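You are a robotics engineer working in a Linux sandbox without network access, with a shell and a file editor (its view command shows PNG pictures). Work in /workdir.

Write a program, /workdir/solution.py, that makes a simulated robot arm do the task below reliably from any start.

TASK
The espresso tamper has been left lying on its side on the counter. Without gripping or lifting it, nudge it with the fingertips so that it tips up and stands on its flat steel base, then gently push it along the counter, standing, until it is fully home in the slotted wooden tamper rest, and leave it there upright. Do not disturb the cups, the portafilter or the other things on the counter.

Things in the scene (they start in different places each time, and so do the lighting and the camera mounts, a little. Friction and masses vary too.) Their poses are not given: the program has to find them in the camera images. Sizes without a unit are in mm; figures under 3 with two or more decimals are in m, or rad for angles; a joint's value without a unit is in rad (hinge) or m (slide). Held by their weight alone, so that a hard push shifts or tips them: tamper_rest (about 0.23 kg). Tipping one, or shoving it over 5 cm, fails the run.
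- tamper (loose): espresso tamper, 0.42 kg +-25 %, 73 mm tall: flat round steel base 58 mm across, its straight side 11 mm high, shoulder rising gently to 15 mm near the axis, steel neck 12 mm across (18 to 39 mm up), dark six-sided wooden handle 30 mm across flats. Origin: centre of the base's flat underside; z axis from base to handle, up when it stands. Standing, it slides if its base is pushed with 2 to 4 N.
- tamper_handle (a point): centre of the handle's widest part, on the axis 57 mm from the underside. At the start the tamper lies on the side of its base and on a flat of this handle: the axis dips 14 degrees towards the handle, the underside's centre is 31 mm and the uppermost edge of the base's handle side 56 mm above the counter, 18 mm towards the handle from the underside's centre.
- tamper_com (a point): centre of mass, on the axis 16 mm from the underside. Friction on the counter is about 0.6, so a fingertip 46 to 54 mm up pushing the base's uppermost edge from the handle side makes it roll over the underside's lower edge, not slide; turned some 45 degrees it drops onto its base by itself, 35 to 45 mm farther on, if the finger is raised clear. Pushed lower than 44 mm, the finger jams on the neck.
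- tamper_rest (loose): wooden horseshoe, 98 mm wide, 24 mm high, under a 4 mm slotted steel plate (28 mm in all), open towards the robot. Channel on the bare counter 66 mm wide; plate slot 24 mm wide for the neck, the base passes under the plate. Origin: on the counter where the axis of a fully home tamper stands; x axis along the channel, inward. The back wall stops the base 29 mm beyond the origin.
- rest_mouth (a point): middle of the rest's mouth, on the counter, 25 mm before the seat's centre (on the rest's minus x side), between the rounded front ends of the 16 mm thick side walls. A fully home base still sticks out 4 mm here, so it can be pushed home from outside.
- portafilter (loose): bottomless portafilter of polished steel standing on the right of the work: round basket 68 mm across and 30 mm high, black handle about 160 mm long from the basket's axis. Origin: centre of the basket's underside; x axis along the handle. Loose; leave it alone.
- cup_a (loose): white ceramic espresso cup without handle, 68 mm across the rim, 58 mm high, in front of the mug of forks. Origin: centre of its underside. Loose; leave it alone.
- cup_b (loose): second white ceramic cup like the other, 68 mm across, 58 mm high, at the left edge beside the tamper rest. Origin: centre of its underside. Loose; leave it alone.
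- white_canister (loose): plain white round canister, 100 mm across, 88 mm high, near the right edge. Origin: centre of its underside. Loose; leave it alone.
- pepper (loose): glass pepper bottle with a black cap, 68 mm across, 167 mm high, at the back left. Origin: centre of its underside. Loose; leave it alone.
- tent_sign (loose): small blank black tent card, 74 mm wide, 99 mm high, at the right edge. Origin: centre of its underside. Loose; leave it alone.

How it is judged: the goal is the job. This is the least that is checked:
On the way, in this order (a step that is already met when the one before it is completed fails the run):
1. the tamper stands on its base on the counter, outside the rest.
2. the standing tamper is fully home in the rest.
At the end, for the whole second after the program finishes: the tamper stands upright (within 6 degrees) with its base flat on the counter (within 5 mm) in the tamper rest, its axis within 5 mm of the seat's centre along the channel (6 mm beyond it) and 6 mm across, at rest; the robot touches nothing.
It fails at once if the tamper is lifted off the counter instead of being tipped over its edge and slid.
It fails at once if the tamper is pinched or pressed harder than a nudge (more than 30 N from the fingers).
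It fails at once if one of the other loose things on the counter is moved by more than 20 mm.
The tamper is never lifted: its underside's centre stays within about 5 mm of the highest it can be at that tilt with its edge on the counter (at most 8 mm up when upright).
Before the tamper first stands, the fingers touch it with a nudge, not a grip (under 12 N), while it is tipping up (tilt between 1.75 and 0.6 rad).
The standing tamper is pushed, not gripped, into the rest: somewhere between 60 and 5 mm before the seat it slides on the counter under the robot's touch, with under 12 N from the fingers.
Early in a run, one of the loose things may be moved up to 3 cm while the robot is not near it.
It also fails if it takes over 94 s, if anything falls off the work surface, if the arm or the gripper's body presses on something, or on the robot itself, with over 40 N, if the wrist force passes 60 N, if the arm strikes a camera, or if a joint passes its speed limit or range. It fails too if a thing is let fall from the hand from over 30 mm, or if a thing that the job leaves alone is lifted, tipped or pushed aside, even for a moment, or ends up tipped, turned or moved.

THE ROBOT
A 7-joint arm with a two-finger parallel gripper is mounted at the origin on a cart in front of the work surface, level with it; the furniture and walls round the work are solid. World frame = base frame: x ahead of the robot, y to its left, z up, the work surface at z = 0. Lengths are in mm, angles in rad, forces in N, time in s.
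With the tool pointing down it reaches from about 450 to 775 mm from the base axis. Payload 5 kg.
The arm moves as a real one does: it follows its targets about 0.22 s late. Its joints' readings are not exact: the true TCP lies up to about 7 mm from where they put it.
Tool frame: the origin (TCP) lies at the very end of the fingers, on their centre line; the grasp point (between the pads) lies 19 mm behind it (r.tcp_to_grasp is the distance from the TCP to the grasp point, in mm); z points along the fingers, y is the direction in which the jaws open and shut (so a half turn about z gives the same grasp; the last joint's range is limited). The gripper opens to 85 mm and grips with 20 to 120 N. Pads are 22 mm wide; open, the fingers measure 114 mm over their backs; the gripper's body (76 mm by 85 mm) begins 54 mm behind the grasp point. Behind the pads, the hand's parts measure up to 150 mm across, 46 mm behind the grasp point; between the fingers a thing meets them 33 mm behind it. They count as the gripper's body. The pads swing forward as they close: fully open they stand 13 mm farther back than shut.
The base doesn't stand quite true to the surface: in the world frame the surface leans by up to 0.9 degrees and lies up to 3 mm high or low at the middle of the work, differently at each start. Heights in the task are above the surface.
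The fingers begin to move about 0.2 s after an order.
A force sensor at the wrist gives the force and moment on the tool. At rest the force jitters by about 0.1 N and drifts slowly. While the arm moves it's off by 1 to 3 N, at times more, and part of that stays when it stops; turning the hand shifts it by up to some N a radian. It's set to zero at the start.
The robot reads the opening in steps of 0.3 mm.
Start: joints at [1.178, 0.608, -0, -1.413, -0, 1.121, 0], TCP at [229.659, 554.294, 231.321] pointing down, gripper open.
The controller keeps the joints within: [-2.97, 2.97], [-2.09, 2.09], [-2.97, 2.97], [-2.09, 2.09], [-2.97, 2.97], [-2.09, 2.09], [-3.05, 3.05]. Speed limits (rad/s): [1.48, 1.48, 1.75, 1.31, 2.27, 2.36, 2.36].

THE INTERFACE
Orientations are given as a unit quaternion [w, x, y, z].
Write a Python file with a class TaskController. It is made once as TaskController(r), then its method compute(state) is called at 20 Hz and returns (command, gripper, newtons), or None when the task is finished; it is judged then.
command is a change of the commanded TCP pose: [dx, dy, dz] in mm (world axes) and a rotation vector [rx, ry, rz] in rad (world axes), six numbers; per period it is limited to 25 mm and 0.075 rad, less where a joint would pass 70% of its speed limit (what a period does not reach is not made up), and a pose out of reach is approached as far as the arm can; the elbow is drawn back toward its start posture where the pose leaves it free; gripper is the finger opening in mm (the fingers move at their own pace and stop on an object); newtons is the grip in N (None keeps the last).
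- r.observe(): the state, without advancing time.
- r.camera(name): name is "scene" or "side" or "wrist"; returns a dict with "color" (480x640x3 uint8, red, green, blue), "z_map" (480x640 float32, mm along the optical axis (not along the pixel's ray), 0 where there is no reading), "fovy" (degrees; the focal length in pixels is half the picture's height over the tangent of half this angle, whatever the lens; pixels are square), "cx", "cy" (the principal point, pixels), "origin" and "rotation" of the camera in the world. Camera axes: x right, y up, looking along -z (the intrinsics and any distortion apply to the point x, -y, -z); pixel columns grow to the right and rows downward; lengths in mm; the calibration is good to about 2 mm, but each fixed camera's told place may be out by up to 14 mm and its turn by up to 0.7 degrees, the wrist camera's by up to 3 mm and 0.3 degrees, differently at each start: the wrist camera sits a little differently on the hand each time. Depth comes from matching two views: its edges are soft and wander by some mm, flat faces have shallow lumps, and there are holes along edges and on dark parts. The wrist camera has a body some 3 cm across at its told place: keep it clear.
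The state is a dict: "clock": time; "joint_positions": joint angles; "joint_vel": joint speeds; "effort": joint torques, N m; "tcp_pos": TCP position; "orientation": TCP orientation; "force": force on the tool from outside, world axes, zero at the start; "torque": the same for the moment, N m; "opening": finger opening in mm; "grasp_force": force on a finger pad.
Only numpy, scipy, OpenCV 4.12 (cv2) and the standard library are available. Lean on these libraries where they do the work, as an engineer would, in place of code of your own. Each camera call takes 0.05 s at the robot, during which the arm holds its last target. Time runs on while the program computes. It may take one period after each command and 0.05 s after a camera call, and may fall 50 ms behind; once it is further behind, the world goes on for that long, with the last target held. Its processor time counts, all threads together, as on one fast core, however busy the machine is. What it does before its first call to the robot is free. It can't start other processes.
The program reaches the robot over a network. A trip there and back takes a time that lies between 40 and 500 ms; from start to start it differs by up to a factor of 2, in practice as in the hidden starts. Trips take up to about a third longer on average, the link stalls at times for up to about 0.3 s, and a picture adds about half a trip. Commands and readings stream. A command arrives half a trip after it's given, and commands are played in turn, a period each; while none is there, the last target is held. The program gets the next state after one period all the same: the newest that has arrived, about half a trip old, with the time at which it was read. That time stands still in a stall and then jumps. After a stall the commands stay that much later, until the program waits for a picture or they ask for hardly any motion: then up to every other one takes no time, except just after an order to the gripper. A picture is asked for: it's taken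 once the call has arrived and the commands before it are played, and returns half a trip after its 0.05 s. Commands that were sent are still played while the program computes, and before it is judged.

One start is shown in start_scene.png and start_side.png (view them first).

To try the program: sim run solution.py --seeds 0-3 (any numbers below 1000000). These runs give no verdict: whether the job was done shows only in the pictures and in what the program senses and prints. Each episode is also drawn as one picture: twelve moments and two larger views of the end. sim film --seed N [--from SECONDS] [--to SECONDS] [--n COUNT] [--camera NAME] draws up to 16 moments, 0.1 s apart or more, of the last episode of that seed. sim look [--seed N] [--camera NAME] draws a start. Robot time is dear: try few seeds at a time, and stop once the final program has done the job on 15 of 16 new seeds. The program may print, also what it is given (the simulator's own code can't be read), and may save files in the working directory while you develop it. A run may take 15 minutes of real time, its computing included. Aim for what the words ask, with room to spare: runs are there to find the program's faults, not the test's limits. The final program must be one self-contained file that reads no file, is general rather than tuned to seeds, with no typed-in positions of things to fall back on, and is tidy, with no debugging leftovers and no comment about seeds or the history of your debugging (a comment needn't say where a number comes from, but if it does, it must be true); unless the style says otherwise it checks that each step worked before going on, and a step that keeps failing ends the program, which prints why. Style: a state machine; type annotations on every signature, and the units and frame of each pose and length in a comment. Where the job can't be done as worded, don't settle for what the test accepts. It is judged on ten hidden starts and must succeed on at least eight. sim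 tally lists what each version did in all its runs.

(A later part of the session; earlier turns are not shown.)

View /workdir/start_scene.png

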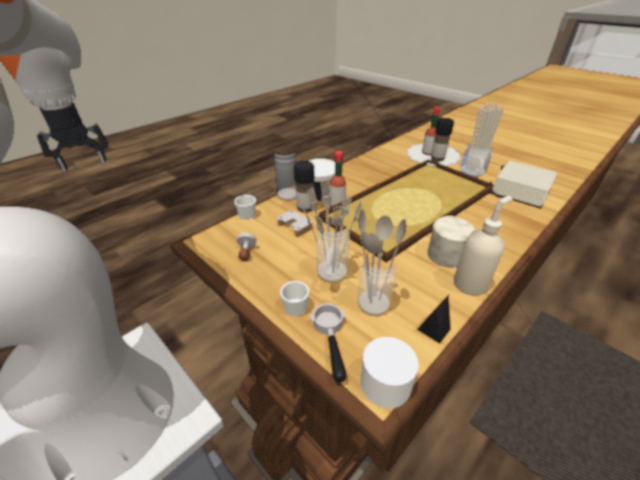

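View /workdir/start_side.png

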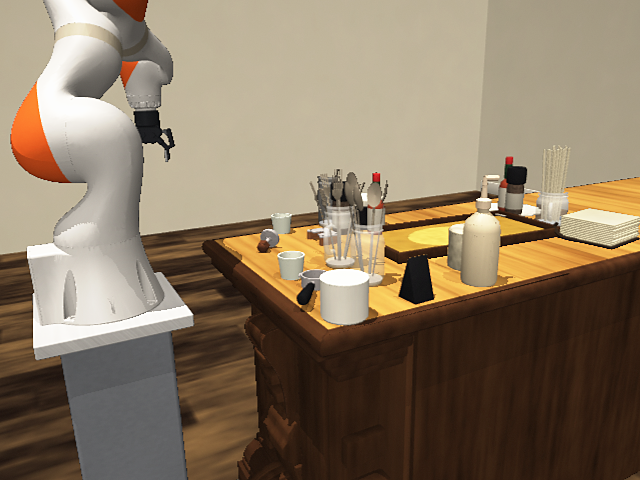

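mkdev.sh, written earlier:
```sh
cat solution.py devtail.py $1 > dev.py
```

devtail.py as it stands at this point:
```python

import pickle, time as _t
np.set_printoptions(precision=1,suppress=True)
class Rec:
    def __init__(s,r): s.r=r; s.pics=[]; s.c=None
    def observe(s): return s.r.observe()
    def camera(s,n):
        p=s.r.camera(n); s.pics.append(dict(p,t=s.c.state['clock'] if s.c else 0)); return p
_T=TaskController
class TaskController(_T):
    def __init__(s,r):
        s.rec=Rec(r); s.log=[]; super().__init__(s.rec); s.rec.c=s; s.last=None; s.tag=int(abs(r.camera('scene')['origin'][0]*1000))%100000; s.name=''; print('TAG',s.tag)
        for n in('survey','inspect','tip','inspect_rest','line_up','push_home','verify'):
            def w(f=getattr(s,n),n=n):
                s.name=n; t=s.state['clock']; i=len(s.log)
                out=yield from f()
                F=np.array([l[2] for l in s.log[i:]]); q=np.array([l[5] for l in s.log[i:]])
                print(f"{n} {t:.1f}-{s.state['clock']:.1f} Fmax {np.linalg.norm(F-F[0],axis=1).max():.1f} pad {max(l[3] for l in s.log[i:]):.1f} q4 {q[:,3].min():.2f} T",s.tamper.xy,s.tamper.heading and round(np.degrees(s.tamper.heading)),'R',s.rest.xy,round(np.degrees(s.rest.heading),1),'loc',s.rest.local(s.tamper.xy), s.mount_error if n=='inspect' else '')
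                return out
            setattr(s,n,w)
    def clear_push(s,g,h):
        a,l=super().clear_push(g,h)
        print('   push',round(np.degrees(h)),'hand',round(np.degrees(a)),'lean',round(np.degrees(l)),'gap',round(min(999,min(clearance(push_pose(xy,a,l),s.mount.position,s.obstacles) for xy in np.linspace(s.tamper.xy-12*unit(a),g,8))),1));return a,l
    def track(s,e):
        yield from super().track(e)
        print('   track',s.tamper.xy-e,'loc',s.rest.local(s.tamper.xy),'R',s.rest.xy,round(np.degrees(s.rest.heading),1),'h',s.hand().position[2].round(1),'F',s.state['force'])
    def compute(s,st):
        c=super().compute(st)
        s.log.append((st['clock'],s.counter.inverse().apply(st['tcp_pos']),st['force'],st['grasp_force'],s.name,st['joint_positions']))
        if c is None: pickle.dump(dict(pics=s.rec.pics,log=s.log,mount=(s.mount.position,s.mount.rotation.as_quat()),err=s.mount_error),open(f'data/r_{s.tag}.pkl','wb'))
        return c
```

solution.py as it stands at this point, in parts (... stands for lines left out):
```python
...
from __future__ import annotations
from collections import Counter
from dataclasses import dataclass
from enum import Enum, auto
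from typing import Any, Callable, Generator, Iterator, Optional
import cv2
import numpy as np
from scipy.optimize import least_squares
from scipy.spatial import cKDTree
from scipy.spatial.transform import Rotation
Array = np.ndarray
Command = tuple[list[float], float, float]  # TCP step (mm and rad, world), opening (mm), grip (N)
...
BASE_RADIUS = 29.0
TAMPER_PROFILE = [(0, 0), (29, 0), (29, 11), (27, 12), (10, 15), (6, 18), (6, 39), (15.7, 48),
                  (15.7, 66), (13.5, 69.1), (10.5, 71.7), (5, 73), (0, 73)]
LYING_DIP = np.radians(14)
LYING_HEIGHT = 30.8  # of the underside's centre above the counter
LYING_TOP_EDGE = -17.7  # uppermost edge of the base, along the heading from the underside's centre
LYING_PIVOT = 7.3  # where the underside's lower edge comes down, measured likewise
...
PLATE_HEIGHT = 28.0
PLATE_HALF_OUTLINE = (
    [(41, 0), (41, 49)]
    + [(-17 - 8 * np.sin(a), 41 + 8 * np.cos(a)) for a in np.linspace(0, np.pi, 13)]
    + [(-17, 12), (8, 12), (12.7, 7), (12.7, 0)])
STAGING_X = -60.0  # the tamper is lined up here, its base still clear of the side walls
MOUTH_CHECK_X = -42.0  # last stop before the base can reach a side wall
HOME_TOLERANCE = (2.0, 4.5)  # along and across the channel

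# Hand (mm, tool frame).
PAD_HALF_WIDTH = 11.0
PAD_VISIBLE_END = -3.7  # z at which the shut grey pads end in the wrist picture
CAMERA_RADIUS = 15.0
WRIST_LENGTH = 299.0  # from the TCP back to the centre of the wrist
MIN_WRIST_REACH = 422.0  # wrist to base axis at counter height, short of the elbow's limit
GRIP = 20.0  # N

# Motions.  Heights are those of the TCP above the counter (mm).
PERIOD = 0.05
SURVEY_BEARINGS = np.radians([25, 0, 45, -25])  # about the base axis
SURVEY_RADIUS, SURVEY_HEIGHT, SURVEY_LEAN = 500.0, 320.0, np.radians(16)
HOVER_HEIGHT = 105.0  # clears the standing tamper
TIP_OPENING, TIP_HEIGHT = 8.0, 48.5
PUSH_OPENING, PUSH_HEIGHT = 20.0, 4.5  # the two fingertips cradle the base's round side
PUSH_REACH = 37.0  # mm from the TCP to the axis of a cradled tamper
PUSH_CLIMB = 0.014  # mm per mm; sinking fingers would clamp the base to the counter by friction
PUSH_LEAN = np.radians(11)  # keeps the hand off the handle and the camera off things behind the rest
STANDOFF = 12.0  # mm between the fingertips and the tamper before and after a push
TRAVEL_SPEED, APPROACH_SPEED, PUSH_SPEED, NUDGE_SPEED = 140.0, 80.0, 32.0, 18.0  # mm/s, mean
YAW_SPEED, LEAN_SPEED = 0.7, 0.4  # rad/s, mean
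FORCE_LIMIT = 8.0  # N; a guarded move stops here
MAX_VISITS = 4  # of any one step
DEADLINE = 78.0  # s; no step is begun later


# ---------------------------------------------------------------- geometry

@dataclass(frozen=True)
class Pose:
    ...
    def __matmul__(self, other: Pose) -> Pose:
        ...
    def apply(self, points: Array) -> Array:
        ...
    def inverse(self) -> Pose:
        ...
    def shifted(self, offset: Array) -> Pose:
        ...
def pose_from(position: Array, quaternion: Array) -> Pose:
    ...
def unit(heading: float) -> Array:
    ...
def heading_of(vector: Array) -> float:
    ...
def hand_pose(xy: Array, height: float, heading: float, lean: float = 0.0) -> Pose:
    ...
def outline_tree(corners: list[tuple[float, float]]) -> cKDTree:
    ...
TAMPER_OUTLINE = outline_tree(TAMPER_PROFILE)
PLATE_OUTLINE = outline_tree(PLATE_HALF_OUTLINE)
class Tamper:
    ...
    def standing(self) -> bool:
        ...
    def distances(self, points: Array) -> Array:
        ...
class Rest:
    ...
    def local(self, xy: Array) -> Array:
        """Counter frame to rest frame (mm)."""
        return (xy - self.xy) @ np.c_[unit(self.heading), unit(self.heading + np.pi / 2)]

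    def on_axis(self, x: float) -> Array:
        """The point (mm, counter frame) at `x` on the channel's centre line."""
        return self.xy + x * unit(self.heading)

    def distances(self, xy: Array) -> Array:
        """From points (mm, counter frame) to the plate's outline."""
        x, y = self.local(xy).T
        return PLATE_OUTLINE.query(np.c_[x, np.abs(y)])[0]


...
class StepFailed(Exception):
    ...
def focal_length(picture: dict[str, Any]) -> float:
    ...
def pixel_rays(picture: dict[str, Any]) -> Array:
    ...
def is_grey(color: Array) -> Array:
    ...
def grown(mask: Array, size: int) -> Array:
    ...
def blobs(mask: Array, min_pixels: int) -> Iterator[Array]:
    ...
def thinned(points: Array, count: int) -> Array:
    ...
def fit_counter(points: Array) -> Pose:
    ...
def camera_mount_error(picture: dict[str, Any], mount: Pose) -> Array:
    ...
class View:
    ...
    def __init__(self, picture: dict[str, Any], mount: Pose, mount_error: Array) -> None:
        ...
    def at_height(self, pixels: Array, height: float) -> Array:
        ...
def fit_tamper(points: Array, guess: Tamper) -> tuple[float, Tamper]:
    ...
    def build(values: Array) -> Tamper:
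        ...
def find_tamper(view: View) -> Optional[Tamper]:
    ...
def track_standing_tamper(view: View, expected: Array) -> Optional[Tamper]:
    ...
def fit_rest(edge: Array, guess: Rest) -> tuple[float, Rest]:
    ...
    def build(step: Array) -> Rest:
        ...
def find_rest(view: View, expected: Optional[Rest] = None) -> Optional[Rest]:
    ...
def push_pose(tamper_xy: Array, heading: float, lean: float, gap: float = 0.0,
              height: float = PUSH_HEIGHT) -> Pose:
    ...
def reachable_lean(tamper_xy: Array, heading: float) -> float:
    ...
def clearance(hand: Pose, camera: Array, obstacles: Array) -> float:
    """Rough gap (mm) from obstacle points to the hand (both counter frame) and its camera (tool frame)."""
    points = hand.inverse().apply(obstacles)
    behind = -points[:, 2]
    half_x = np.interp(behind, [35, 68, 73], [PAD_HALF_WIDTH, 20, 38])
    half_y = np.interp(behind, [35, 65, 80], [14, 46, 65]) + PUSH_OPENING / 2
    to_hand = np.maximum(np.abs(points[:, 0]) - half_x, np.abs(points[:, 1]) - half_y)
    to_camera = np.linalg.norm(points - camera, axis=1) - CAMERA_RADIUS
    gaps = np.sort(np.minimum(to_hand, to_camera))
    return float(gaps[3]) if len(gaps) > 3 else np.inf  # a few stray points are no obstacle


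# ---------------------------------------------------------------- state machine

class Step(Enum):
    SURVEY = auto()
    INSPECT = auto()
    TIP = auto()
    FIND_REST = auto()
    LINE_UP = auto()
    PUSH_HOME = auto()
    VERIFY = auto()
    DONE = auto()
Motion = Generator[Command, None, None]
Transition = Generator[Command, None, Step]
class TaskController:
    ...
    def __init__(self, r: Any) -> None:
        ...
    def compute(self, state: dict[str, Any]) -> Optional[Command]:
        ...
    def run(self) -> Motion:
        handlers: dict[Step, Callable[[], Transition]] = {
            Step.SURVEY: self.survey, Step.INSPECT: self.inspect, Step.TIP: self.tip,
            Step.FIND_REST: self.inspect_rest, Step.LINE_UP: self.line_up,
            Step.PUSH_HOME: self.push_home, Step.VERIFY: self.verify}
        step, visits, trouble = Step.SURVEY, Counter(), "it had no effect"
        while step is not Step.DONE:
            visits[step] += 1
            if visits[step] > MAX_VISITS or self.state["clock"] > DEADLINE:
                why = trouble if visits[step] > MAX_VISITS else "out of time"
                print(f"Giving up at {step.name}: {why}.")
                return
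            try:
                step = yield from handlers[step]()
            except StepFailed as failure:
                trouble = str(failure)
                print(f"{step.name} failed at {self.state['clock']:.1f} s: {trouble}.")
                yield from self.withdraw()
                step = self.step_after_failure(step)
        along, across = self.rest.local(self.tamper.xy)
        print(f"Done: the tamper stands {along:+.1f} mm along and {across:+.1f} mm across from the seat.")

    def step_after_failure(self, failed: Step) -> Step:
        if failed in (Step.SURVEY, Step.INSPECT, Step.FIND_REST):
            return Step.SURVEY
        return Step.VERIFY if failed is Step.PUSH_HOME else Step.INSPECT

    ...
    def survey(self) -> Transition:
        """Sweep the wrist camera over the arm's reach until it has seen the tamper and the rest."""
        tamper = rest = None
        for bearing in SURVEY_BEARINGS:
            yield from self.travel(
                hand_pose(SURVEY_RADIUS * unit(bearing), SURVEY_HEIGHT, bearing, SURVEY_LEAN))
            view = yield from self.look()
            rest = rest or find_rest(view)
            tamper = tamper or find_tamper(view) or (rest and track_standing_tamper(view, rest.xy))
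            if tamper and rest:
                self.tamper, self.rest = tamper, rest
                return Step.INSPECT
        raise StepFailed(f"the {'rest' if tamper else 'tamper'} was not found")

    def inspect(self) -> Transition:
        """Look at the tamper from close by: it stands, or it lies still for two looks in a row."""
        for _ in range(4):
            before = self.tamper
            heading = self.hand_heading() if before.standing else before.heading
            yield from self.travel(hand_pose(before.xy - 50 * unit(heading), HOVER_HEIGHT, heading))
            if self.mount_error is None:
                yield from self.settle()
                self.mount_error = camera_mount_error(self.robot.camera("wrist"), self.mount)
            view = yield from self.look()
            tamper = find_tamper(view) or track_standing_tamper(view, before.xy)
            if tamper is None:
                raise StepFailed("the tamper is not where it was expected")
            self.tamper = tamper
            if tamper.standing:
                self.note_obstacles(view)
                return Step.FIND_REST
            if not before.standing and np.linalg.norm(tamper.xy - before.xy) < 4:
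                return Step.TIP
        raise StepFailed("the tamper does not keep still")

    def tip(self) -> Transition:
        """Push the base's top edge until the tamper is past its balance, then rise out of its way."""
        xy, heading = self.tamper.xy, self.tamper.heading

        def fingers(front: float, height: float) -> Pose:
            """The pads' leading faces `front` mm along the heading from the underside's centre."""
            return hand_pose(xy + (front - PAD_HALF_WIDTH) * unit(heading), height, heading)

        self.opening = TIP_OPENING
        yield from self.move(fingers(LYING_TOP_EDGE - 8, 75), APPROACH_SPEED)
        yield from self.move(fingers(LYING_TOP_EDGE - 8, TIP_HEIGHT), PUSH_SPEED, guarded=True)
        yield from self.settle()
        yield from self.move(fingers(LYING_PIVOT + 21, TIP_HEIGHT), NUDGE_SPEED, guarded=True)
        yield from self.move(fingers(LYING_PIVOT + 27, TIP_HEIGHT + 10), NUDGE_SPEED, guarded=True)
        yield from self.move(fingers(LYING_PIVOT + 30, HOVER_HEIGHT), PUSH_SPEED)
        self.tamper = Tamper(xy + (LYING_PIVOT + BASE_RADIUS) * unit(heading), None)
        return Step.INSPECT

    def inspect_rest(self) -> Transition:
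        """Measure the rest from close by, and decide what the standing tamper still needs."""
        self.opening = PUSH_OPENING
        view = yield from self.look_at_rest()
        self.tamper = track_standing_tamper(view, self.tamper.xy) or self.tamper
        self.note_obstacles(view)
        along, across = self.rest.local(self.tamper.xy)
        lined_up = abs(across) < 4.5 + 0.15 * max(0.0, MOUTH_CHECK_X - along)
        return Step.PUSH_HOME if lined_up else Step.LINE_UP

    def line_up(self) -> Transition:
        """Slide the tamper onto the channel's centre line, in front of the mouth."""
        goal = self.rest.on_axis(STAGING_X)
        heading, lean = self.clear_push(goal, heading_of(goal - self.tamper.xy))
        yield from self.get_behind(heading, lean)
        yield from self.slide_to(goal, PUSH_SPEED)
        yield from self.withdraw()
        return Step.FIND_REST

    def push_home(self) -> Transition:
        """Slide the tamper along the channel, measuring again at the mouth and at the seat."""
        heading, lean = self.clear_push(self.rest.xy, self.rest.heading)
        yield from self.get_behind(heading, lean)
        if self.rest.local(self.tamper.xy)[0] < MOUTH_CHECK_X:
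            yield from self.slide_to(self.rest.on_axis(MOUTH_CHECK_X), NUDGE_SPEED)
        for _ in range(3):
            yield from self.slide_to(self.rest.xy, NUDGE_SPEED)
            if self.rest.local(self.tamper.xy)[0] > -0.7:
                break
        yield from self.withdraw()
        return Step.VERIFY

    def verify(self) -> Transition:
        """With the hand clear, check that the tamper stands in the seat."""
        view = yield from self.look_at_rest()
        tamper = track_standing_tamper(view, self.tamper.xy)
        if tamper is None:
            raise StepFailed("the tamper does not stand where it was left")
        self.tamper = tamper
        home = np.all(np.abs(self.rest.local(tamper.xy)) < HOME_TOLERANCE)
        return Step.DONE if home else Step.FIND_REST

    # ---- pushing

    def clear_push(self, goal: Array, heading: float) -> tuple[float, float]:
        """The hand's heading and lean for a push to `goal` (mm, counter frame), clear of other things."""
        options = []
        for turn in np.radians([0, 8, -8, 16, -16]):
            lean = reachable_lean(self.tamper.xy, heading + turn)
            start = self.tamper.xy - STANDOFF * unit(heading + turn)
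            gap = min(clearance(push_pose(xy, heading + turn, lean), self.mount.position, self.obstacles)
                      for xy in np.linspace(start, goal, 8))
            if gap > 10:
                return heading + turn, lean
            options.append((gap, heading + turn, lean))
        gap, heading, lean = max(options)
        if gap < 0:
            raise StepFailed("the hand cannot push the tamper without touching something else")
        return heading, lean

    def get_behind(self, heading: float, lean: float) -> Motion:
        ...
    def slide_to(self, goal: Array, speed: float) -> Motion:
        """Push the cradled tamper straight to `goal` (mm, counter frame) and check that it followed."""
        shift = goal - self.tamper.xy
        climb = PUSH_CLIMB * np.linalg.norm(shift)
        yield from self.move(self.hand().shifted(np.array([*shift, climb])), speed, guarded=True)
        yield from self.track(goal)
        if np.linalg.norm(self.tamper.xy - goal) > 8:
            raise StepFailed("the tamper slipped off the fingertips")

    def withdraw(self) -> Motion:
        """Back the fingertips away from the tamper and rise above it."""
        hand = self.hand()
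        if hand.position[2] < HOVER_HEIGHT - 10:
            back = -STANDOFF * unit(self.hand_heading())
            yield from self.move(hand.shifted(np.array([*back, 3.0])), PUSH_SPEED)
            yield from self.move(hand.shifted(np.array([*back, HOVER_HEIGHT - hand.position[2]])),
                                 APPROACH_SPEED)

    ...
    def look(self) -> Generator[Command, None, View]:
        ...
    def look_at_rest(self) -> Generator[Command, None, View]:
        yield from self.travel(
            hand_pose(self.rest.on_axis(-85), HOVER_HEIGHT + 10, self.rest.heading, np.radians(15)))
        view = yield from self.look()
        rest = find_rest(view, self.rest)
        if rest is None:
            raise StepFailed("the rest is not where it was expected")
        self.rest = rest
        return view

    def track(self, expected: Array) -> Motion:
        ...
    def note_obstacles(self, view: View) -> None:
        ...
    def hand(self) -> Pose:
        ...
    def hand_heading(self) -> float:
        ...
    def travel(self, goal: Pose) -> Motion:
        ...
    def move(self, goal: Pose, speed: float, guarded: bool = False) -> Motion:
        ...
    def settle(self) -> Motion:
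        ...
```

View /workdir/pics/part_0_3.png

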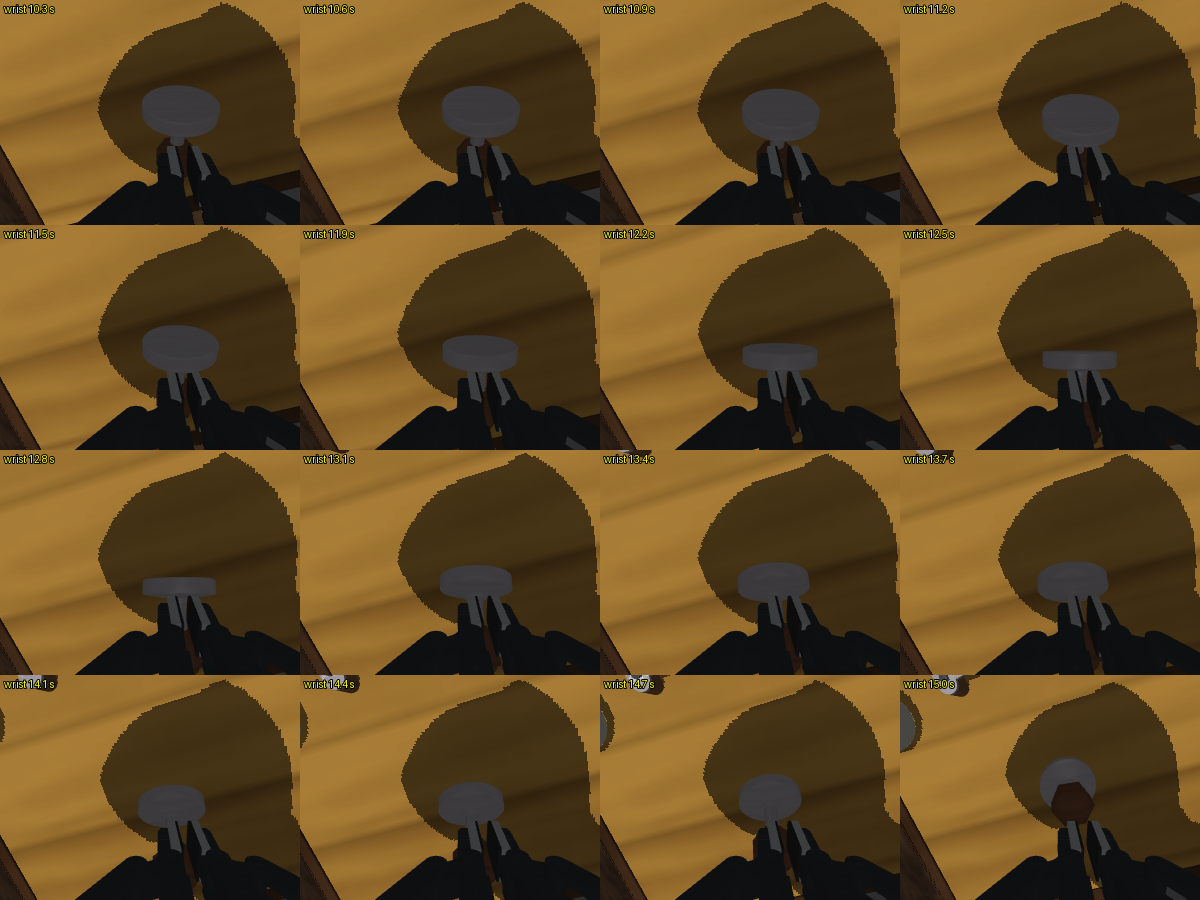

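```bash
cd /workdir; python3 - <<'E'
s=open('solution.py').read()
def rep(a,b):
    global s
    assert s.count(a)==1,a
    s=s.replace(a,b)
def between(a,b,new):
    global s
    i=s.index(a);j=s.index(b,i) if b else len(s);s=s[:i]+new+s[j:]
rep("HOME_TOLERANCE = (2.0, 4.5)  # along and across the channel","HOME_SHORTFALL = 2.0  # the most by which a tamper that counts as home is short of the seat\nCHANNEL_PLAY = 4.5  # the most by which a tamper inside the channel can seem off its centre line")
rep("abs(across) < 4.5 +","abs(across) < CHANNEL_PLAY +")
rep('''        home = np.all(np.abs(self.rest.local(tamper.xy)) < HOME_TOLERANCE)
''','''        along, across = self.rest.local(tamper.xy)
        home = abs(along) < CHANNEL_PLAY and along > -HOME_SHORTFALL and abs(across) < CHANNEL_PLAY
'''.replace("abs(along) < CHANNEL_PLAY and along > -HOME_SHORTFALL","along > -HOME_SHORTFALL"))
rep("PUSH_LEAN = np","PUSH_CEILING = 6.5  # the climb ends here, with the fingertips still on the base's side\nPUSH_LEAN = np")
rep("climb = PUSH_CLIMB * np.linalg.norm(shift)\n        yield from self.move(self.hand().shifted","hand = self.hand()\n        climb = np.clip(PUSH_CEILING - hand.position[2], 0.0, PUSH_CLIMB * np.linalg.norm(shift))\n        yield from self.move(hand.shifted")
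rep('''            if self.mount_error is None:
                yield from self.settle()
                self.mount_error = camera_mount_error(self.robot.camera("wrist"), self.mount)
''','')
rep('''                return Step.INSPECT
        raise StepFailed(f"the {'rest' if tamper else 'tamper'} was not found")
''','''                # Come down only over the tamper: tall things stand elsewhere on the counter.
                yield from self.travel(hand_pose(tamper.xy, SURVEY_HEIGHT, bearing, SURVEY_LEAN))
                return Step.CALIBRATE if self.mount_error is None else Step.INSPECT
        raise StepFailed(f"the {'rest' if tamper else 'tamper'} was not found")

    def calibrate(self) -> Transition:
        """Locate the camera on the hand from the shut pads, seen against the bare counter."""
        yield from self.travel(
            hand_pose(self.rest.on_axis(-55), REST_VIEW_HEIGHT, self.rest.heading, REST_VIEW_LEAN))
        yield from self.settle()
        self.mount_error = camera_mount_error(self.robot.camera("wrist"), self.mount)
        return Step.INSPECT
''')
rep("HOVER_HEIGHT + 10, self.rest.heading, np.radians(15))","REST_VIEW_HEIGHT, self.rest.heading, REST_VIEW_LEAN)")
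rep("TIP_OPENING, TIP","REST_VIEW_HEIGHT, REST_VIEW_LEAN = 115.0, np.radians(15)\nTIP_OPENING, TIP")
rep("    INSPECT = auto()","    CALIBRATE = auto()\n    INSPECT = auto()")
between("            Step.SURVEY: self.survey","        step, visits",'''            Step.SURVEY: self.survey, Step.CALIBRATE: self.calibrate, Step.INSPECT: self.inspect,
            Step.TIP: self.tip, Step.INSPECT_REST: self.inspect_rest, Step.LINE_UP: self.line_up,
            Step.PUSH_HOME: self.push_home, Step.VERIFY: self.verify}
''')
s=s.replace("FIND_REST","INSPECT_REST")
rep("(Step.SURVEY, Step.INSPECT,","(Step.SURVEY, Step.CALIBRATE, Step.INSPECT,")
rep('''    def distances(self, xy: Array)''','''    def plate_points(self) -> Array:
        """Points round the plate's outline (mm, counter frame)."""
        half = thinned(PLATE_OUTLINE.data, 100)
        outline = np.vstack([half, half * [1, -1]])
        plate = Pose(np.array([*self.xy, PLATE_HEIGHT]), Rotation.from_euler("z", self.heading))
        return plate.apply(np.c_[outline, np.zeros(len(outline))])

    def distances(self, xy: Array)''')
rep("        heading, lean = self.clear_push(goal, heading_of(goal - self.tamper.xy))","        obstacles = np.vstack([self.obstacles, self.rest.plate_points()])\n        heading, lean = self.clear_push(goal, heading_of(goal - self.tamper.xy), obstacles)")
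rep("self.clear_push(self.rest.xy, self.rest.heading)","self.clear_push(self.rest.xy, self.rest.heading, self.obstacles)")
rep("goal: Array, heading: float) -> tuple[float, float]:","goal: Array, heading: float, obstacles: Array) -> tuple[float, float]:")
rep("for a push to `goal` (mm, counter frame), clear of other things.","for a push to `goal` that clears `obstacles` (mm, counter frame).")
rep("self.mount.position, self.obstacles)","self.mount.position, obstacles)")
rep('''        """Push the base's top''','''        """Push the base's top''')
rep('''        self.tamper = Tamper(xy + (LYING''','''        # INSPECT checks this expectation, and comes back here if the tamper still lies.
        self.tamper = Tamper(xy + (LYING''')
rep("MAX_VISITS = 4","MAX_VISITS = 5")
rep('''"it had no effect"''','''"repeating the steps brought no progress"''')
open('solution.py','w').write(s)
s=open('devtail.py').read()
s=s.replace("clear_push(s,g,h)","clear_push(s,g,h,o)").replace("clear_push(g,h)","clear_push(g,h,o)").replace("s.obstacles","o")
open('devtail.py','w').write(s)
E
cat > fault.py <<'E'
_U=TaskController
class TaskController(_U):
    n=0; k=0
    def tip(s):
        global TIP_HEIGHT
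        s.n+=1
        TIP_HEIGHT=62. if s.n==1 else 48.5
        return (yield from super().tip())
    def slide_to(s,g,v):
        s.k+=1
        yield from super().slide_to(g,v)
        if s.k==2: raise StepFailed('injected')
E
sh mkdev.sh fault.py; sim run dev.py --seeds 4-5; cat solution.py; awk 'length>110' solution.py
```

```text
seed 4: ran (65.88 s, 0.29 s of it while the program computed)
  peaks (forces smoothed over 0.04 s; joint_speed as a share of its limit): {'wrist_N': 4.11, 'joint_speed': 0.48}
  printed:
    TAG 98344
    survey 0.5-6.2 Fmax 3.4 pad 0.0 q4 -1.88 T [462.1 303. ] 19 R [641.8 226.4] 2.3 loc [-176.5   83.9] 
    inspect 8.7-11.6 Fmax 2.0 pad 0.0 q4 -1.81 T [459.8 302.8] 18 R [641.8 226.4] 2.3 loc [-178.8   83.7] [-0.2 -0.2 -2.5]
    tip 11.6-18.0 Fmax 2.0 pad 0.0 q4 -1.81 T [494.2 314.3] None R [641.8 226.4] 2.3 loc [-143.9   93.8] 
    inspect 18.0-20.4 Fmax 2.4 pad 0.0 q4 -1.82 T [459.8 302.8] 19 R [641.8 226.4] 2.3 loc [-178.8   83.8] [-0.2 -0.2 -2.5]
    tip 20.4-27.7 Fmax 2.8 pad 0.8 q4 -1.82 T [494.2 314.4] None R [641.8 226.4] 2.3 loc [-143.9   93.9] 
    inspect 27.7-28.7 Fmax 2.7 pad 0.0 q4 -1.71 T [491.8 316.7] None R [641.8 226.4] 2.3 loc [-146.2   96.3] [-0.2 -0.2 -2.5]
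    inspect_rest 28.7-31.2 Fmax 3.0 pad 0.0 q4 -1.74 T [492.3 315.3] None R [640.9 225.7] 2.5 loc [-144.5   96. ] 
       push -46 hand -46 lean 11 gap 21.5
       track [-1.5  2.3] loc [-145.9   98.4] R [640.9 225.7] 2.5 h 19.3 F [ 0.   0.5 -0.1]
       track [-0.6  0.3] loc [-59.5   0.5] R [639.9 225.3] 2.3 h 5.7 F [-1.3  2.2 -1.7]
    line_up 31.2-42.8 Fmax 4.0 pad 1.5 q4 -1.74 T [580.4 223.3] None R [639.9 225.3] 2.3 loc [-59.5   0.5] 
    inspect_rest 42.8-44.5 Fmax 2.4 pad 0.0 q4 -1.75 T [581.2 223.1] None R [640.8 225.7] 2.6 loc [-59.7   0. ] 
       push 3 hand 3 lean 11 gap 56.3
       track [-0.4 -0.3] loc [-60.1  -0.2] R [640.8 225.7] 2.6 h 18.6 F [0.6 0.7 0.1]
       track [-0.6 -0.5] loc [-42.   0.] R [640.2 225. ] 2.3 h 4.9 F [-2.4  0.2 -0.6]
    PUSH_HOME failed at 50.0 s: injected.
    verify 51.9-52.8 Fmax 2.0 pad 0.0 q4 -1.74 T [598.6 224.2] None R [640.8 225.8] 2.6 loc [-42.3   0.3] 
    inspect_rest 52.8-53.7 Fmax 0.4 pad 0.0 q4 -1.75 T [598.7 224.3] None R [640.8 225.5] 2.2 loc [-42.1   0.5] 
       push 2 hand 2 lean 11 gap 55.6
       track [-0.3 -0.8] loc [-42.4  -0.3] R [640.8 225.5] 2.2 h 18.7 F [0.2 0.7 0.4]
       track [-0.6 -0.5] loc [-42.2   0.2] R [640.3 224.9] 2.3 h 4.6 F [-0.3 -0.  -0.1]
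       track [ 0.  -0.1] loc [-0.3  0.4] R [640.7 224.4] 2.4 h 5.3 F [-2.   0.3 -1.7]
    push_home 53.7-63.0 Fmax 4.4 pad 1.9 q4 -1.75 T [640.3 224.8] None R [640.7 224.4] 2.4 loc [-0.3  0.4] 
    verify 63.0-64.1 Fmax 2.1 pad 0.0 q4 -1.74 T [641.2 226.1] None R [640.9 225.8] 2.4 loc [0.4 0.3] 
    Done: the tamper stands +0.4 mm along and +0.3 mm across from the seat.
seed 5: ran (63.83 s, 0.48 s of it while the program computed)
  peaks (forces smoothed over 0.04 s; joint_speed as a share of its limit): {'wrist_N': 3.15, 'joint_speed': 0.46}
  printed:
    TAG 92781
    survey 0.5-5.5 Fmax 2.5 pad 0.0 q4 -1.88 T [481.7 211.3] -47 R [651.6 239. ] -6.1 loc [-166.   -45.6] 
    inspect 7.8-11.4 Fmax 2.3 pad 0.0 q4 -1.82 T [476.8 211.9] -47 R [651.6 239. ] -6.1 loc [-170.9  -45.5] [-1.8 -0.8 -1.3]
    tip 11.4-17.9 Fmax 1.8 pad 0.0 q4 -1.82 T [501.4 185.2] None R [651.6 239. ] -6.1 loc [-143.6  -69.4] 
    inspect 17.9-20.3 Fmax 2.8 pad 0.0 q4 -1.82 T [476.6 211.9] -47 R [651.6 239. ] -6.1 loc [-171.1  -45.5] [-1.8 -0.8 -1.3]
    tip 20.3-27.6 Fmax 4.8 pad 1.6 q4 -1.82 T [501.2 185.2] None R [651.6 239. ] -6.1 loc [-143.8  -69.4] 
    inspect 27.6-28.6 Fmax 2.2 pad 0.0 q4 -1.79 T [499.8 183.1] None R [651.6 239. ] -6.1 loc [-145.   -71.6] [-1.8 -0.8 -1.3]
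    inspect_rest 28.6-30.9 Fmax 2.1 pad 0.0 q4 -1.79 T [499.8 183.1] None R [649.  239.2] -6.2 loc [-142.3  -71.8] 
       push 35 hand 35 lean 11 gap 31.9
       track [ 0.6 -1.9] loc [-141.5  -73.6] R [649.  239.2] -6.2 h 18.0 F [ 0.4 -0.2  0.3]
       track [-0.8 -1.2] loc [-60.7  -1.3] R [649.  239.2] -6.2 h 6.8 F [-1.9 -1.8  0.1]
    line_up 30.9-41.2 Fmax 3.7 pad 1.3 q4 -2.05 T [588.6 244.5] None R [649.  239.2] -6.2 loc [-60.7  -1.3] 
    inspect_rest 41.2-42.7 Fmax 2.7 pad 0.0 q4 -1.74 T [588.5 246.7] None R [649. 239.] -6.3 loc [-61.   1.] 
       push -6 hand -6 lean 11 gap 50.5
       track [-0.6 -1. ] loc [-61.5  -0.1] R [649. 239.] -6.3 h 18.9 F [ 0.1 -0.3  0.1]
       track [-0.8 -0.6] loc [-42.3   0. ] R [648.5 238.3] -6.4 h 5.0 F [-1.6  0.3 -1.1]
    PUSH_HOME failed at 48.1 s: injected.
    verify 50.0-50.8 Fmax 1.6 pad 0.0 q4 -1.69 T [607.4 244.2] None R [649.1 239.1] -6.3 loc [-42.    0.5] 
    inspect_rest 50.8-51.6 Fmax 0.9 pad 0.0 q4 -1.69 T [607.3 244. ] None R [649.1 238.8] -6.6 loc [-42.1   0.4] 
       push -7 hand -7 lean 11 gap 50.4
       track [-0.8 -0.9] loc [-42.7  -0.5] R [649.1 238.8] -6.6 h 18.9 F [ 0.2 -0.2  0.2]
       track [-0.8 -0.4] loc [-42.3  -0.1] R [648.6 238.6] -6.3 h 4.7 F [-1.  -0.4  0.5]
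       track [0.2 0. ] loc [-0.2  0.3] R [649.  238.3] -6.3 h 5.5 F [-1.7 -0.4 -1.1]
    push_home 51.6-61.1 Fmax 3.4 pad 1.4 q4 -1.69 T [648.8 238.6] None R [649.  238.3] -6.3 loc [-0.2  0.3] 
    verify 61.1-62.1 Fmax 3.0 pad 0.0 q4 -1.69 T [649.7 239.2] None R [648.9 238.6] -6.6 loc [0.7 0.7] 
    Done: the tamper stands +0.7 mm along and +0.7 mm across from the seat.
seed 4 drawn, picture: /workdir/pics/film_24_4.png
seed 5 drawn, picture: /workdir/pics/film_24_5.png
2 run
"""Tip a lying espresso tamper onto its base with the fingertips and slide it into its rest.

Units: mm, rad, N and s throughout.  Frames:
  world    the robot's base frame, as its joint readings give it.
  tool     origin at the TCP, z along the fingers, y across the jaws, x towards the wrist camera.
  counter  the world frame levelled onto the counter as the latest wrist picture shows it: z is the
           height above the counter.  Planning in it cancels the lean of the base and the error of
           the joint readings near the pose from which the picture was taken.
  rest     origin at the seat's centre, x inward along the channel.
A heading is an angle about the counter's z axis, from its x axis.
"""
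from __future__ import annotations

from collections import Counter
from dataclasses import dataclass
from enum import Enum, auto
from typing import Any, Callable, Generator, Iterator, Optional

import cv2
import numpy as np
from scipy.optimize import least_squares
from scipy.spatial import cKDTree
from scipy.spatial.transform import Rotation

Array = np.ndarray
Command = tuple[list[float], float, float]  # TCP step (mm and rad, world), opening (mm), grip (N)

# Tamper (mm).  Its profile is (radius, distance from the underside).
BASE_RADIUS = 29.0
TAMPER_PROFILE = [(0, 0), (29, 0), (29, 11), (27, 12), (10, 15), (6, 18), (6, 39), (15.7, 48),
                  (15.7, 66), (13.5, 69.1), (10.5, 71.7), (5, 73), (0, 73)]
LYING_DIP = np.radians(14)
LYING_HEIGHT = 30.8  # of the underside's centre above the counter
LYING_TOP_EDGE = -17.7  # uppermost edge of the base, along the heading from the underside's centre
LYING_PIVOT = 7.3  # where the underside's lower edge comes down, measured likewise

# Rest (mm, rest frame).  The outline is the left half of the steel plate's.
PLATE_HEIGHT = 28.0
PLATE_HALF_OUTLINE = (
    [(41, 0), (41, 49)]
    + [(-17 - 8 * np.sin(a), 41 + 8 * np.cos(a)) for a in np.linspace(0, np.pi, 13)]
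    + [(-17, 12), (8, 12), (12.7, 7), (12.7, 0)])
STAGING_X = -60.0  # the tamper is lined up here, its base still clear of the side walls
MOUTH_CHECK_X = -42.0  # last stop before the base can reach a side wall
HOME_SHORTFALL = 2.0  # the most by which a tamper that counts as home is short of the seat
CHANNEL_PLAY = 4.5  # the most by which a tamper inside the channel can seem off its centre line

# Hand (mm, tool frame).
PAD_HALF_WIDTH = 11.0
PAD_VISIBLE_END = -3.7  # z at which the shut grey pads end in the wrist picture
CAMERA_RADIUS = 15.0
WRIST_LENGTH = 299.0  # from the TCP back to the centre of the wrist
MIN_WRIST_REACH = 422.0  # wrist to base axis at counter height, short of the elbow's limit
GRIP = 20.0  # N

# Motions.  Heights are those of the TCP above the counter (mm).
PERIOD = 0.05
SURVEY_BEARINGS = np.radians([25, 0, 45, -25])  # about the base axis
SURVEY_RADIUS, SURVEY_HEIGHT, SURVEY_LEAN = 500.0, 320.0, np.radians(16)
HOVER_HEIGHT = 105.0  # clears the standing tamper
REST_VIEW_HEIGHT, REST_VIEW_LEAN = 115.0, np.radians(15)
TIP_OPENING, TIP_HEIGHT = 8.0, 48.5
PUSH_OPENING, PUSH_HEIGHT = 20.0, 4.5  # the two fingertips cradle the base's round side
PUSH_REACH = 37.0  # mm from the TCP to the axis of a cradled tamper
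PUSH_CLIMB = 0.014  # mm per mm; sinking fingers would clamp the base to the counter by friction
PUSH_CEILING = 6.5  # the climb ends here, with the fingertips still on the base's side
PUSH_LEAN = np.radians(11)  # keeps the hand off the handle and the camera off things behind the rest
STANDOFF = 12.0  # mm between the fingertips and the tamper before and after a push
TRAVEL_SPEED, APPROACH_SPEED, PUSH_SPEED, NUDGE_SPEED = 140.0, 80.0, 32.0, 18.0  # mm/s, mean
YAW_SPEED, LEAN_SPEED = 0.7, 0.4  # rad/s, mean
FORCE_LIMIT = 8.0  # N; a guarded move stops here
MAX_VISITS = 5  # of any one step
DEADLINE = 78.0  # s; no step is begun later


# ---------------------------------------------------------------- geometry

@dataclass(frozen=True)
class Pose:
    """A rigid transform: position (mm) and rotation of a frame in its parent frame."""
    position: Array
    rotation: Rotation

    def __matmul__(self, other: Pose) -> Pose:
        return Pose(self.apply(other.position), self.rotation * other.rotation)

    def apply(self, points: Array) -> Array:
        return points @ self.rotation.as_matrix().T + self.position

    def inverse(self) -> Pose:
        back = self.rotation.inv()
        return Pose(-back.apply(self.position), back)

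    def shifted(self, offset: Array) -> Pose:
        """The pose moved by an offset (mm, parent frame)."""
        return Pose(self.position + offset, self.rotation)


def pose_from(position: Array, quaternion: Array) -> Pose:
    """A pose from a position (mm) and a [w, x, y, z] quaternion."""
    return Pose(np.array(position, float), Rotation.from_quat(np.roll(quaternion, -1)))


def unit(heading: float) -> Array:
    return np.array([np.cos(heading), np.sin(heading)])


def heading_of(vector: Array) -> float:
    return float(np.arctan2(vector[1], vector[0]))


def hand_pose(xy: Array, height: float, heading: float, lean: float = 0.0) -> Pose:
    """TCP pose (counter frame): fingers down, camera ahead, the hand leaning back by `lean`."""
    return Pose(np.array([*xy, height]), Rotation.from_euler("ZYX", [heading, -lean, np.pi]))


def outline_tree(corners: list[tuple[float, float]]) -> cKDTree:
    """Nearest-point index of a polyline (mm), sampled every 0.1 mm."""
    ends = np.array(corners, float)
    return cKDTree(np.vstack([np.linspace(a, b, int(np.linalg.norm(b - a) * 10) + 2)
                              for a, b in zip(ends, ends[1:])]))


TAMPER_OUTLINE = outline_tree(TAMPER_PROFILE)
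PLATE_OUTLINE = outline_tree(PLATE_HALF_OUTLINE)


@dataclass(frozen=True)
class Tamper:
    xy: Array  # centre of the underside (mm, counter frame)
    heading: Optional[float]  # from the handle to the base while it lies; None when it stands

    @property
    def standing(self) -> bool:
        return self.heading is None

    def distances(self, points: Array) -> Array:
        """From points (mm, counter frame) to the tamper's surface."""
        if self.standing:
            origin, axis = np.array([*self.xy, 0.0]), np.array([0.0, 0.0, 1.0])
        else:
            origin = np.array([*self.xy, LYING_HEIGHT])
            axis = -np.array([*unit(self.heading) * np.cos(LYING_DIP), np.sin(LYING_DIP)])
        along = (points - origin) @ axis
        radius = np.linalg.norm(points - origin - np.outer(along, axis), axis=1)
        return TAMPER_OUTLINE.query(np.c_[radius, along])[0]


@dataclass(frozen=True)
class Rest:
    xy: Array  # centre of the seat (mm, counter frame)
    heading: float  # inward along the channel

    def local(self, xy: Array) -> Array:
        """Counter frame to rest frame (mm)."""
        return (xy - self.xy) @ np.c_[unit(self.heading), unit(self.heading + np.pi / 2)]

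    def on_axis(self, x: float) -> Array:
        """The point (mm, counter frame) at `x` on the channel's centre line."""
        return self.xy + x * unit(self.heading)

    def plate_points(self) -> Array:
        """Points round the plate's outline (mm, counter frame)."""
        half = thinned(PLATE_OUTLINE.data, 100)
        outline = np.vstack([half, half * [1, -1]])
        plate = Pose(np.array([*self.xy, PLATE_HEIGHT]), Rotation.from_euler("z", self.heading))
        return plate.apply(np.c_[outline, np.zeros(len(outline))])

    def distances(self, xy: Array) -> Array:
        """From points (mm, counter frame) to the plate's outline."""
        x, y = self.local(xy).T
        return PLATE_OUTLINE.query(np.c_[x, np.abs(y)])[0]


# ---------------------------------------------------------------- perception

class StepFailed(Exception):
    """The current step did not work; the message says why."""


def focal_length(picture: dict[str, Any]) -> float:
    """In pixels."""
    return picture["z_map"].shape[0] / 2 / np.tan(np.radians(picture["fovy"]) / 2)


def pixel_rays(picture: dict[str, Any]) -> Array:
    """Each pixel's ray (camera frame), scaled to a depth of 1."""
    rows, columns = np.indices(picture["z_map"].shape)
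    focal = focal_length(picture)
    return np.dstack([(columns - picture["cx"]) / focal, (picture["cy"] - rows) / focal,
                      -np.ones(rows.shape)])


def is_grey(color: Array) -> Array:
    """Steel and the finger pads are grey in any light; the counter and the handle are not."""
    red, blue = color[..., 0].astype(float), color[..., 2].astype(float)
    return red - blue < 0.28 * red


def grown(mask: Array, size: int) -> Array:
    return cv2.dilate(mask.astype(np.uint8), np.ones((size, size), np.uint8)) > 0


def blobs(mask: Array, min_pixels: int) -> Iterator[Array]:
    """The mask's connected parts, specks and thin bridges removed."""
    cleaned = cv2.morphologyEx(mask.astype(np.uint8), cv2.MORPH_OPEN, np.ones((3, 3), np.uint8))
    count, labels, stats, _ = cv2.connectedComponentsWithStats(cleaned)
    return (labels == i for i in range(1, count) if stats[i, cv2.CC_STAT_AREA] >= min_pixels)


def thinned(points: Array, count: int) -> Array:
    return points[::len(points) // count + 1]


def fit_counter(points: Array) -> Pose:
    """The counter frame in the world, from points (mm, world) of which many lie on the counter."""
    points = points[np.abs(points[:, 2]) < 22]
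    if len(points) < 300:
        raise StepFailed("the counter is not in view")
    design = np.c_[points[:, :2], np.ones(len(points))]
    plane = np.array([0.0, 0.0, np.median(points[:, 2])])
    for band in (8, 5, 3, 2, 2):
        near = np.abs(design @ plane - points[:, 2]) < band
        plane = np.linalg.lstsq(design[near], points[near, 2], rcond=None)[0]
    tilt = Rotation.from_rotvec([plane[1], -plane[0], 0.0])
    return Pose(np.array([0.0, 0.0, plane[2]]), tilt)


< truncated lines 290-455 >
...e np.inf  # a few stray points are no obstacle


# ---------------------------------------------------------------- state machine

class Step(Enum):
    SURVEY = auto()
    CALIBRATE = auto()
    INSPECT = auto()
    TIP = auto()
    INSPECT_REST = auto()
    LINE_UP = auto()
    PUSH_HOME = auto()
    VERIFY = auto()
    DONE = auto()


Motion = Generator[Command, None, None]
Transition = Generator[Command, None, Step]


class TaskController:
    """Each step is a generator of commands that checks its result and returns the next step."""

    def __init__(self, r: Any) -> None:
        self.robot = r
        self.state: dict[str, Any] = r.observe()
        self.target = pose_from(self.state["tcp_pos"], self.state["orientation"])  # TCP, world
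        picture = r.camera("wrist")
        # The wrist camera's told pose, and what has to be added to its place (mm, tool frame).
        self.mount = self.target.inverse() @ pose_from(picture["origin"], picture["rotation"])
        self.mount_error: Optional[Array] = None
        self.counter = Pose(np.zeros(3), Rotation.identity())  # counter frame in the world
        self.opening = 0.0  # mm, as ordered
        self.tamper: Optional[Tamper] = None
        self.rest: Optional[Rest] = None
        self.obstacles = np.empty((0, 3))  # other things on the counter (mm, counter frame)
        self.commands = self.run()

    def compute(self, state: dict[str, Any]) -> Optional[Command]:
        self.state = state
        return next(self.commands, None)

    def run(self) -> Motion:
        handlers: dict[Step, Callable[[], Transition]] = {
            Step.SURVEY: self.survey, Step.CALIBRATE: self.calibrate, Step.INSPECT: self.inspect,
            Step.TIP: self.tip, Step.INSPECT_REST: self.inspect_rest, Step.LINE_UP: self.line_up,
            Step.PUSH_HOME: self.push_home, Step.VERIFY: self.verify}
        step, visits, trouble = Step.SURVEY, Counter(), "repeating the steps brought no progress"
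        while step is not Step.DONE:
            visits[step] += 1
            if visits[step] > MAX_VISITS or self.state["clock"] > DEADLINE:
                why = trouble if visits[step] > MAX_VISITS else "out of time"
                print(f"Giving up at {step.name}: {why}.")
                return
            try:
                step = yield from handlers[step]()
            except StepFailed as failure:
                trouble = str(failure)
                print(f"{step.name} failed at {self.state['clock']:.1f} s: {trouble}.")
                yield from self.withdraw()
                step = self.step_after_failure(step)
        along, across = self.rest.local(self.tamper.xy)
        print(f"Done: the tamper stands {along:+.1f} mm along and {across:+.1f} mm across from the seat.")

    def step_after_failure(self, failed: Step) -> Step:
        if failed in (Step.SURVEY, Step.CALIBRATE, Step.INSPECT, Step.INSPECT_REST):
            return Step.SURVEY
        return Step.VERIFY if failed is Step.PUSH_HOME else Step.INSPECT

    # ---- steps

    def survey(self) -> Transition:
        """Sweep the wrist camera over the arm's reach until it has seen the tamper and the rest."""
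        tamper = rest = None
        for bearing in SURVEY_BEARINGS:
            yield from self.travel(
                hand_pose(SURVEY_RADIUS * unit(bearing), SURVEY_HEIGHT, bearing, SURVEY_LEAN))
            view = yield from self.look()
            rest = rest or find_rest(view)
            tamper = tamper or find_tamper(view) or (rest and track_standing_tamper(view, rest.xy))
            if tamper and rest:
                self.tamper, self.rest = tamper, rest
                # Come down only over the tamper: tall things stand elsewhere on the counter.
                yield from self.travel(hand_pose(tamper.xy, SURVEY_HEIGHT, bearing, SURVEY_LEAN))
                return Step.CALIBRATE if self.mount_error is None else Step.INSPECT
        raise StepFailed(f"the {'rest' if tamper else 'tamper'} was not found")

    def calibrate(self) -> Transition:
        """Locate the camera on the hand from the shut pads, seen against the bare counter."""
        yield from self.travel(
            hand_pose(self.rest.on_axis(-55), REST_VIEW_HEIGHT, self.rest.heading, REST_VIEW_LEAN))
        yield from self.settle()
        self.mount_error = camera_mount_error(self.robot.camera("wrist"), self.mount)
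        return Step.INSPECT

    def inspect(self) -> Transition:
        """Look at the tamper from close by: it stands, or it lies still for two looks in a row."""
        for _ in range(4):
            before = self.tamper
            heading = self.hand_heading() if before.standing else before.heading
            yield from self.travel(hand_pose(before.xy - 50 * unit(heading), HOVER_HEIGHT, heading))
            view = yield from self.look()
            tamper = find_tamper(view) or track_standing_tamper(view, before.xy)
            if tamper is None:
                raise StepFailed("the tamper is not where it was expected")
            self.tamper = tamper
            if tamper.standing:
                self.note_obstacles(view)
                return Step.INSPECT_REST
            if not before.standing and np.linalg.norm(tamper.xy - before.xy) < 4:
                return Step.TIP
        raise StepFailed("the tamper does not keep still")

    def tip(self) -> Transition:
        """Push the base's top edge until the tamper is past its balance, then rise out of its way."""
        xy, heading = self.tamper.xy, self.tamper.heading

        def fingers(front: float, height: float) -> Pose:
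            """The pads' leading faces `front` mm along the heading from the underside's centre."""
            return hand_pose(xy + (front - PAD_HALF_WIDTH) * unit(heading), height, heading)

        self.opening = TIP_OPENING
        yield from self.move(fingers(LYING_TOP_EDGE - 8, 75), APPROACH_SPEED)
        yield from self.move(fingers(LYING_TOP_EDGE - 8, TIP_HEIGHT), PUSH_SPEED, guarded=True)
        yield from self.settle()
        yield from self.move(fingers(LYING_PIVOT + 21, TIP_HEIGHT), NUDGE_SPEED, guarded=True)
        yield from self.move(fingers(LYING_PIVOT + 27, TIP_HEIGHT + 10), NUDGE_SPEED, guarded=True)
        yield from self.move(fingers(LYING_PIVOT + 30, HOVER_HEIGHT), PUSH_SPEED)
        # INSPECT checks this expectation, and comes back here if the tamper still lies.
        self.tamper = Tamper(xy + (LYING_PIVOT + BASE_RADIUS) * unit(heading), None)
        return Step.INSPECT

    def inspect_rest(self) -> Transition:
        """Measure the rest from close by, and decide what the standing tamper still needs."""
        self.opening = PUSH_OPENING
        view = yield from self.look_at_rest()
        self.tamper = track_standing_tamper(view, self.tamper.xy) or self.tamper
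        self.note_obstacles(view)
        along, across = self.rest.local(self.tamper.xy)
        lined_up = abs(across) < CHANNEL_PLAY + 0.15 * max(0.0, MOUTH_CHECK_X - along)
        return Step.PUSH_HOME if lined_up else Step.LINE_UP

    def line_up(self) -> Transition:
        """Slide the tamper onto the channel's centre line, in front of the mouth."""
        goal = self.rest.on_axis(STAGING_X)
        obstacles = np.vstack([self.obstacles, self.rest.plate_points()])
        heading, lean = self.clear_push(goal, heading_of(goal - self.tamper.xy), obstacles)
        yield from self.get_behind(heading, lean)
        yield from self.slide_to(goal, PUSH_SPEED)
        yield from self.withdraw()
        return Step.INSPECT_REST

    def push_home(self) -> Transition:
        """Slide the tamper along the channel, measuring again at the mouth and at the seat."""
        heading, lean = self.clear_push(self.rest.xy, self.rest.heading, self.obstacles)
        yield from self.get_behind(heading, lean)
        if self.rest.local(self.tamper.xy)[0] < MOUTH_CHECK_X:
            yield from self.slide_to(self.rest.on_axis(MOUTH_CHECK_X), NUDGE_SPEED)
        for _ in range(3):
            yield from self.slide_to(self.rest.xy, NUDGE_SPEED)
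            if self.rest.local(self.tamper.xy)[0] > -0.7:
                break
        yield from self.withdraw()
        return Step.VERIFY

    def verify(self) -> Transition:
        """With the hand clear, check that the tamper stands in the seat."""
        view = yield from self.look_at_rest()
        tamper = track_standing_tamper(view, self.tamper.xy)
        if tamper is None:
            raise StepFailed("the tamper does not stand where it was left")
        self.tamper = tamper
        along, across = self.rest.local(tamper.xy)
        home = along > -HOME_SHORTFALL and abs(across) < CHANNEL_PLAY
        return Step.DONE if home else Step.INSPECT_REST

    # ---- pushing

    def clear_push(self, goal: Array, heading: float, obstacles: Array) -> tuple[float, float]:
        """The hand's heading and lean for a push to `goal` that clears `obstacles` (mm, counter frame)."""
        options = []
        for turn in np.radians([0, 8, -8, 16, -16]):
            lean = reachable_lean(self.tamper.xy, heading + turn)
            start = self.tamper.xy - STANDOFF * unit(heading + turn)
            gap = min(clearance(push_pose(xy, heading + turn, lean), self.mount.position, obstacles)
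                      for xy in np.linspace(start, goal, 8))
            if gap > 10:
                return heading + turn, lean
            options.append((gap, heading + turn, lean))
        gap, heading, lean = max(options)
        if gap < 0:
            raise StepFailed("the hand cannot push the tamper without touching something else")
        return heading, lean

    def get_behind(self, heading: float, lean: float) -> Motion:
        """Bring the fingertips down behind the standing tamper, measure it again, and close up to it."""
        yield from self.travel(push_pose(self.tamper.xy, heading, lean, STANDOFF, HOVER_HEIGHT))
        yield from self.move(push_pose(self.tamper.xy, heading, lean, STANDOFF, 18), APPROACH_SPEED)
        yield from self.track(self.tamper.xy)
        yield from self.move(push_pose(self.tamper.xy, heading, lean, 7), NUDGE_SPEED, guarded=True)
        yield from self.move(push_pose(self.tamper.xy, heading, lean), NUDGE_SPEED, guarded=True)

    def slide_to(self, goal: Array, speed: float) -> Motion:
        """Push the cradled tamper straight to `goal` (mm, counter frame) and check that it followed."""
        shift = goal - self.tamper.xy
        hand = self.hand()
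        climb = np.clip(PUSH_CEILING - hand.position[2], 0.0, PUSH_CLIMB * np.linalg.norm(shift))
        yield from self.move(hand.shifted(np.array([*shift, climb])), speed, guarded=True)
        yield from self.track(goal)
        if np.linalg.norm(self.tamper.xy - goal) > 8:
            raise StepFailed("the tamper slipped off the fingertips")

    def withdraw(self) -> Motion:
        """Back the fingertips away from the tamper and rise above it."""
        hand = self.hand()
        if hand.position[2] < HOVER_HEIGHT - 10:
            back = -STANDOFF * unit(self.hand_heading())
            yield from self.move(hand.shifted(np.array([*back, 3.0])), PUSH_SPEED)
            yield from self.move(hand.shifted(np.array([*back, HOVER_HEIGHT - hand.position[2]])),
                                 APPROACH_SPEED)

    # ---- looking

    def look(self) -> Generator[Command, None, View]:
        """Take a wrist picture once the arm is still, and level the counter frame by it."""
        yield from self.settle()
        error = np.zeros(3) if self.mount_error is None else self.mount_error
        view = View(self.robot.camera("wrist"), self.mount, error)
        self.counter = view.counter
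        return view

    def look_at_rest(self) -> Generator[Command, None, View]:
        yield from self.travel(
            hand_pose(self.rest.on_axis(-85), REST_VIEW_HEIGHT, self.rest.heading, REST_VIEW_LEAN))
        view = yield from self.look()
        rest = find_rest(view, self.rest)
        if rest is None:
            raise StepFailed("the rest is not where it was expected")
        self.rest = rest
        return view

    def track(self, expected: Array) -> Motion:
        """Measure the tamper near `expected` (mm, counter frame), and the rest if it is in view."""
        view = yield from self.look()
        tamper = track_standing_tamper(view, expected)
        if tamper is None:
            raise StepFailed("the tamper does not stand in front of the fingers")
        self.tamper = tamper
        self.rest = find_rest(view, self.rest) or self.rest

    def note_obstacles(self, view: View) -> None:
        """Remember whatever, apart from the standing tamper, is taller than the rest."""
        points = thinned(view.points[view.valid & (view.heights > PLATE_HEIGHT + 6)], 2000)
        others = np.linalg.norm(points[:, :2] - self.tamper.xy, axis=1) > 50
        self.obstacles = np.vstack([self.obstacles, points[others]])

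    # ---- moving

    def hand(self) -> Pose:
        """The commanded TCP pose in the counter frame."""
        return self.counter.inverse() @ self.target

    def hand_heading(self) -> float:
        return heading_of(self.hand().rotation.apply([1, 0, 0]))

    def travel(self, goal: Pose) -> Motion:
        yield from self.move(goal, TRAVEL_SPEED)

    def move(self, goal: Pose, speed: float, guarded: bool = False) -> Motion:
        """Ease the TCP along a line to `goal` (counter frame) at a mean `speed` (mm/s)."""
        goal = self.counter @ goal
        shift = goal.position - self.target.position
        turn = (goal.rotation * self.target.rotation.inv()).as_rotvec()
        seconds = max(np.linalg.norm(shift) / speed + np.linalg.norm(turn[:2]) / LEAN_SPEED,
                      abs(turn[2]) / YAW_SPEED, 0.3)
        time = np.linspace(0, 1, int(np.ceil(seconds / PERIOD)) + 1)
        free_force = np.array(self.state["force"])
        for share in np.diff(time * time * (3 - 2 * time)):
            if guarded and np.linalg.norm(self.state["force"] - free_force) > FORCE_LIMIT:
                raise StepFailed("the fingers met more resistance than a nudge should")
            self.target = Pose(self.target.position + share * shift,
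                               Rotation.from_rotvec(share * turn) * self.target.rotation)
            yield [*(share * shift), *(share * turn)], self.opening, GRIP

    def settle(self) -> Motion:
        """Hold until the arm has caught up with its target, or has stopped just short of it."""
        for _ in range(int(2.5 / PERIOD)):
            miss = np.linalg.norm(self.state["tcp_pos"] - self.target.position)
            if miss < 0.6:
                return
            yield [0.0] * 6, self.opening, GRIP
        # Steps that the arm's controller cut short are not made up: carry on from where the arm is.
        self.target = pose_from(self.state["tcp_pos"], self.state["orientation"])
        if miss > 10:
            raise StepFailed("the arm did not reach its target")
```

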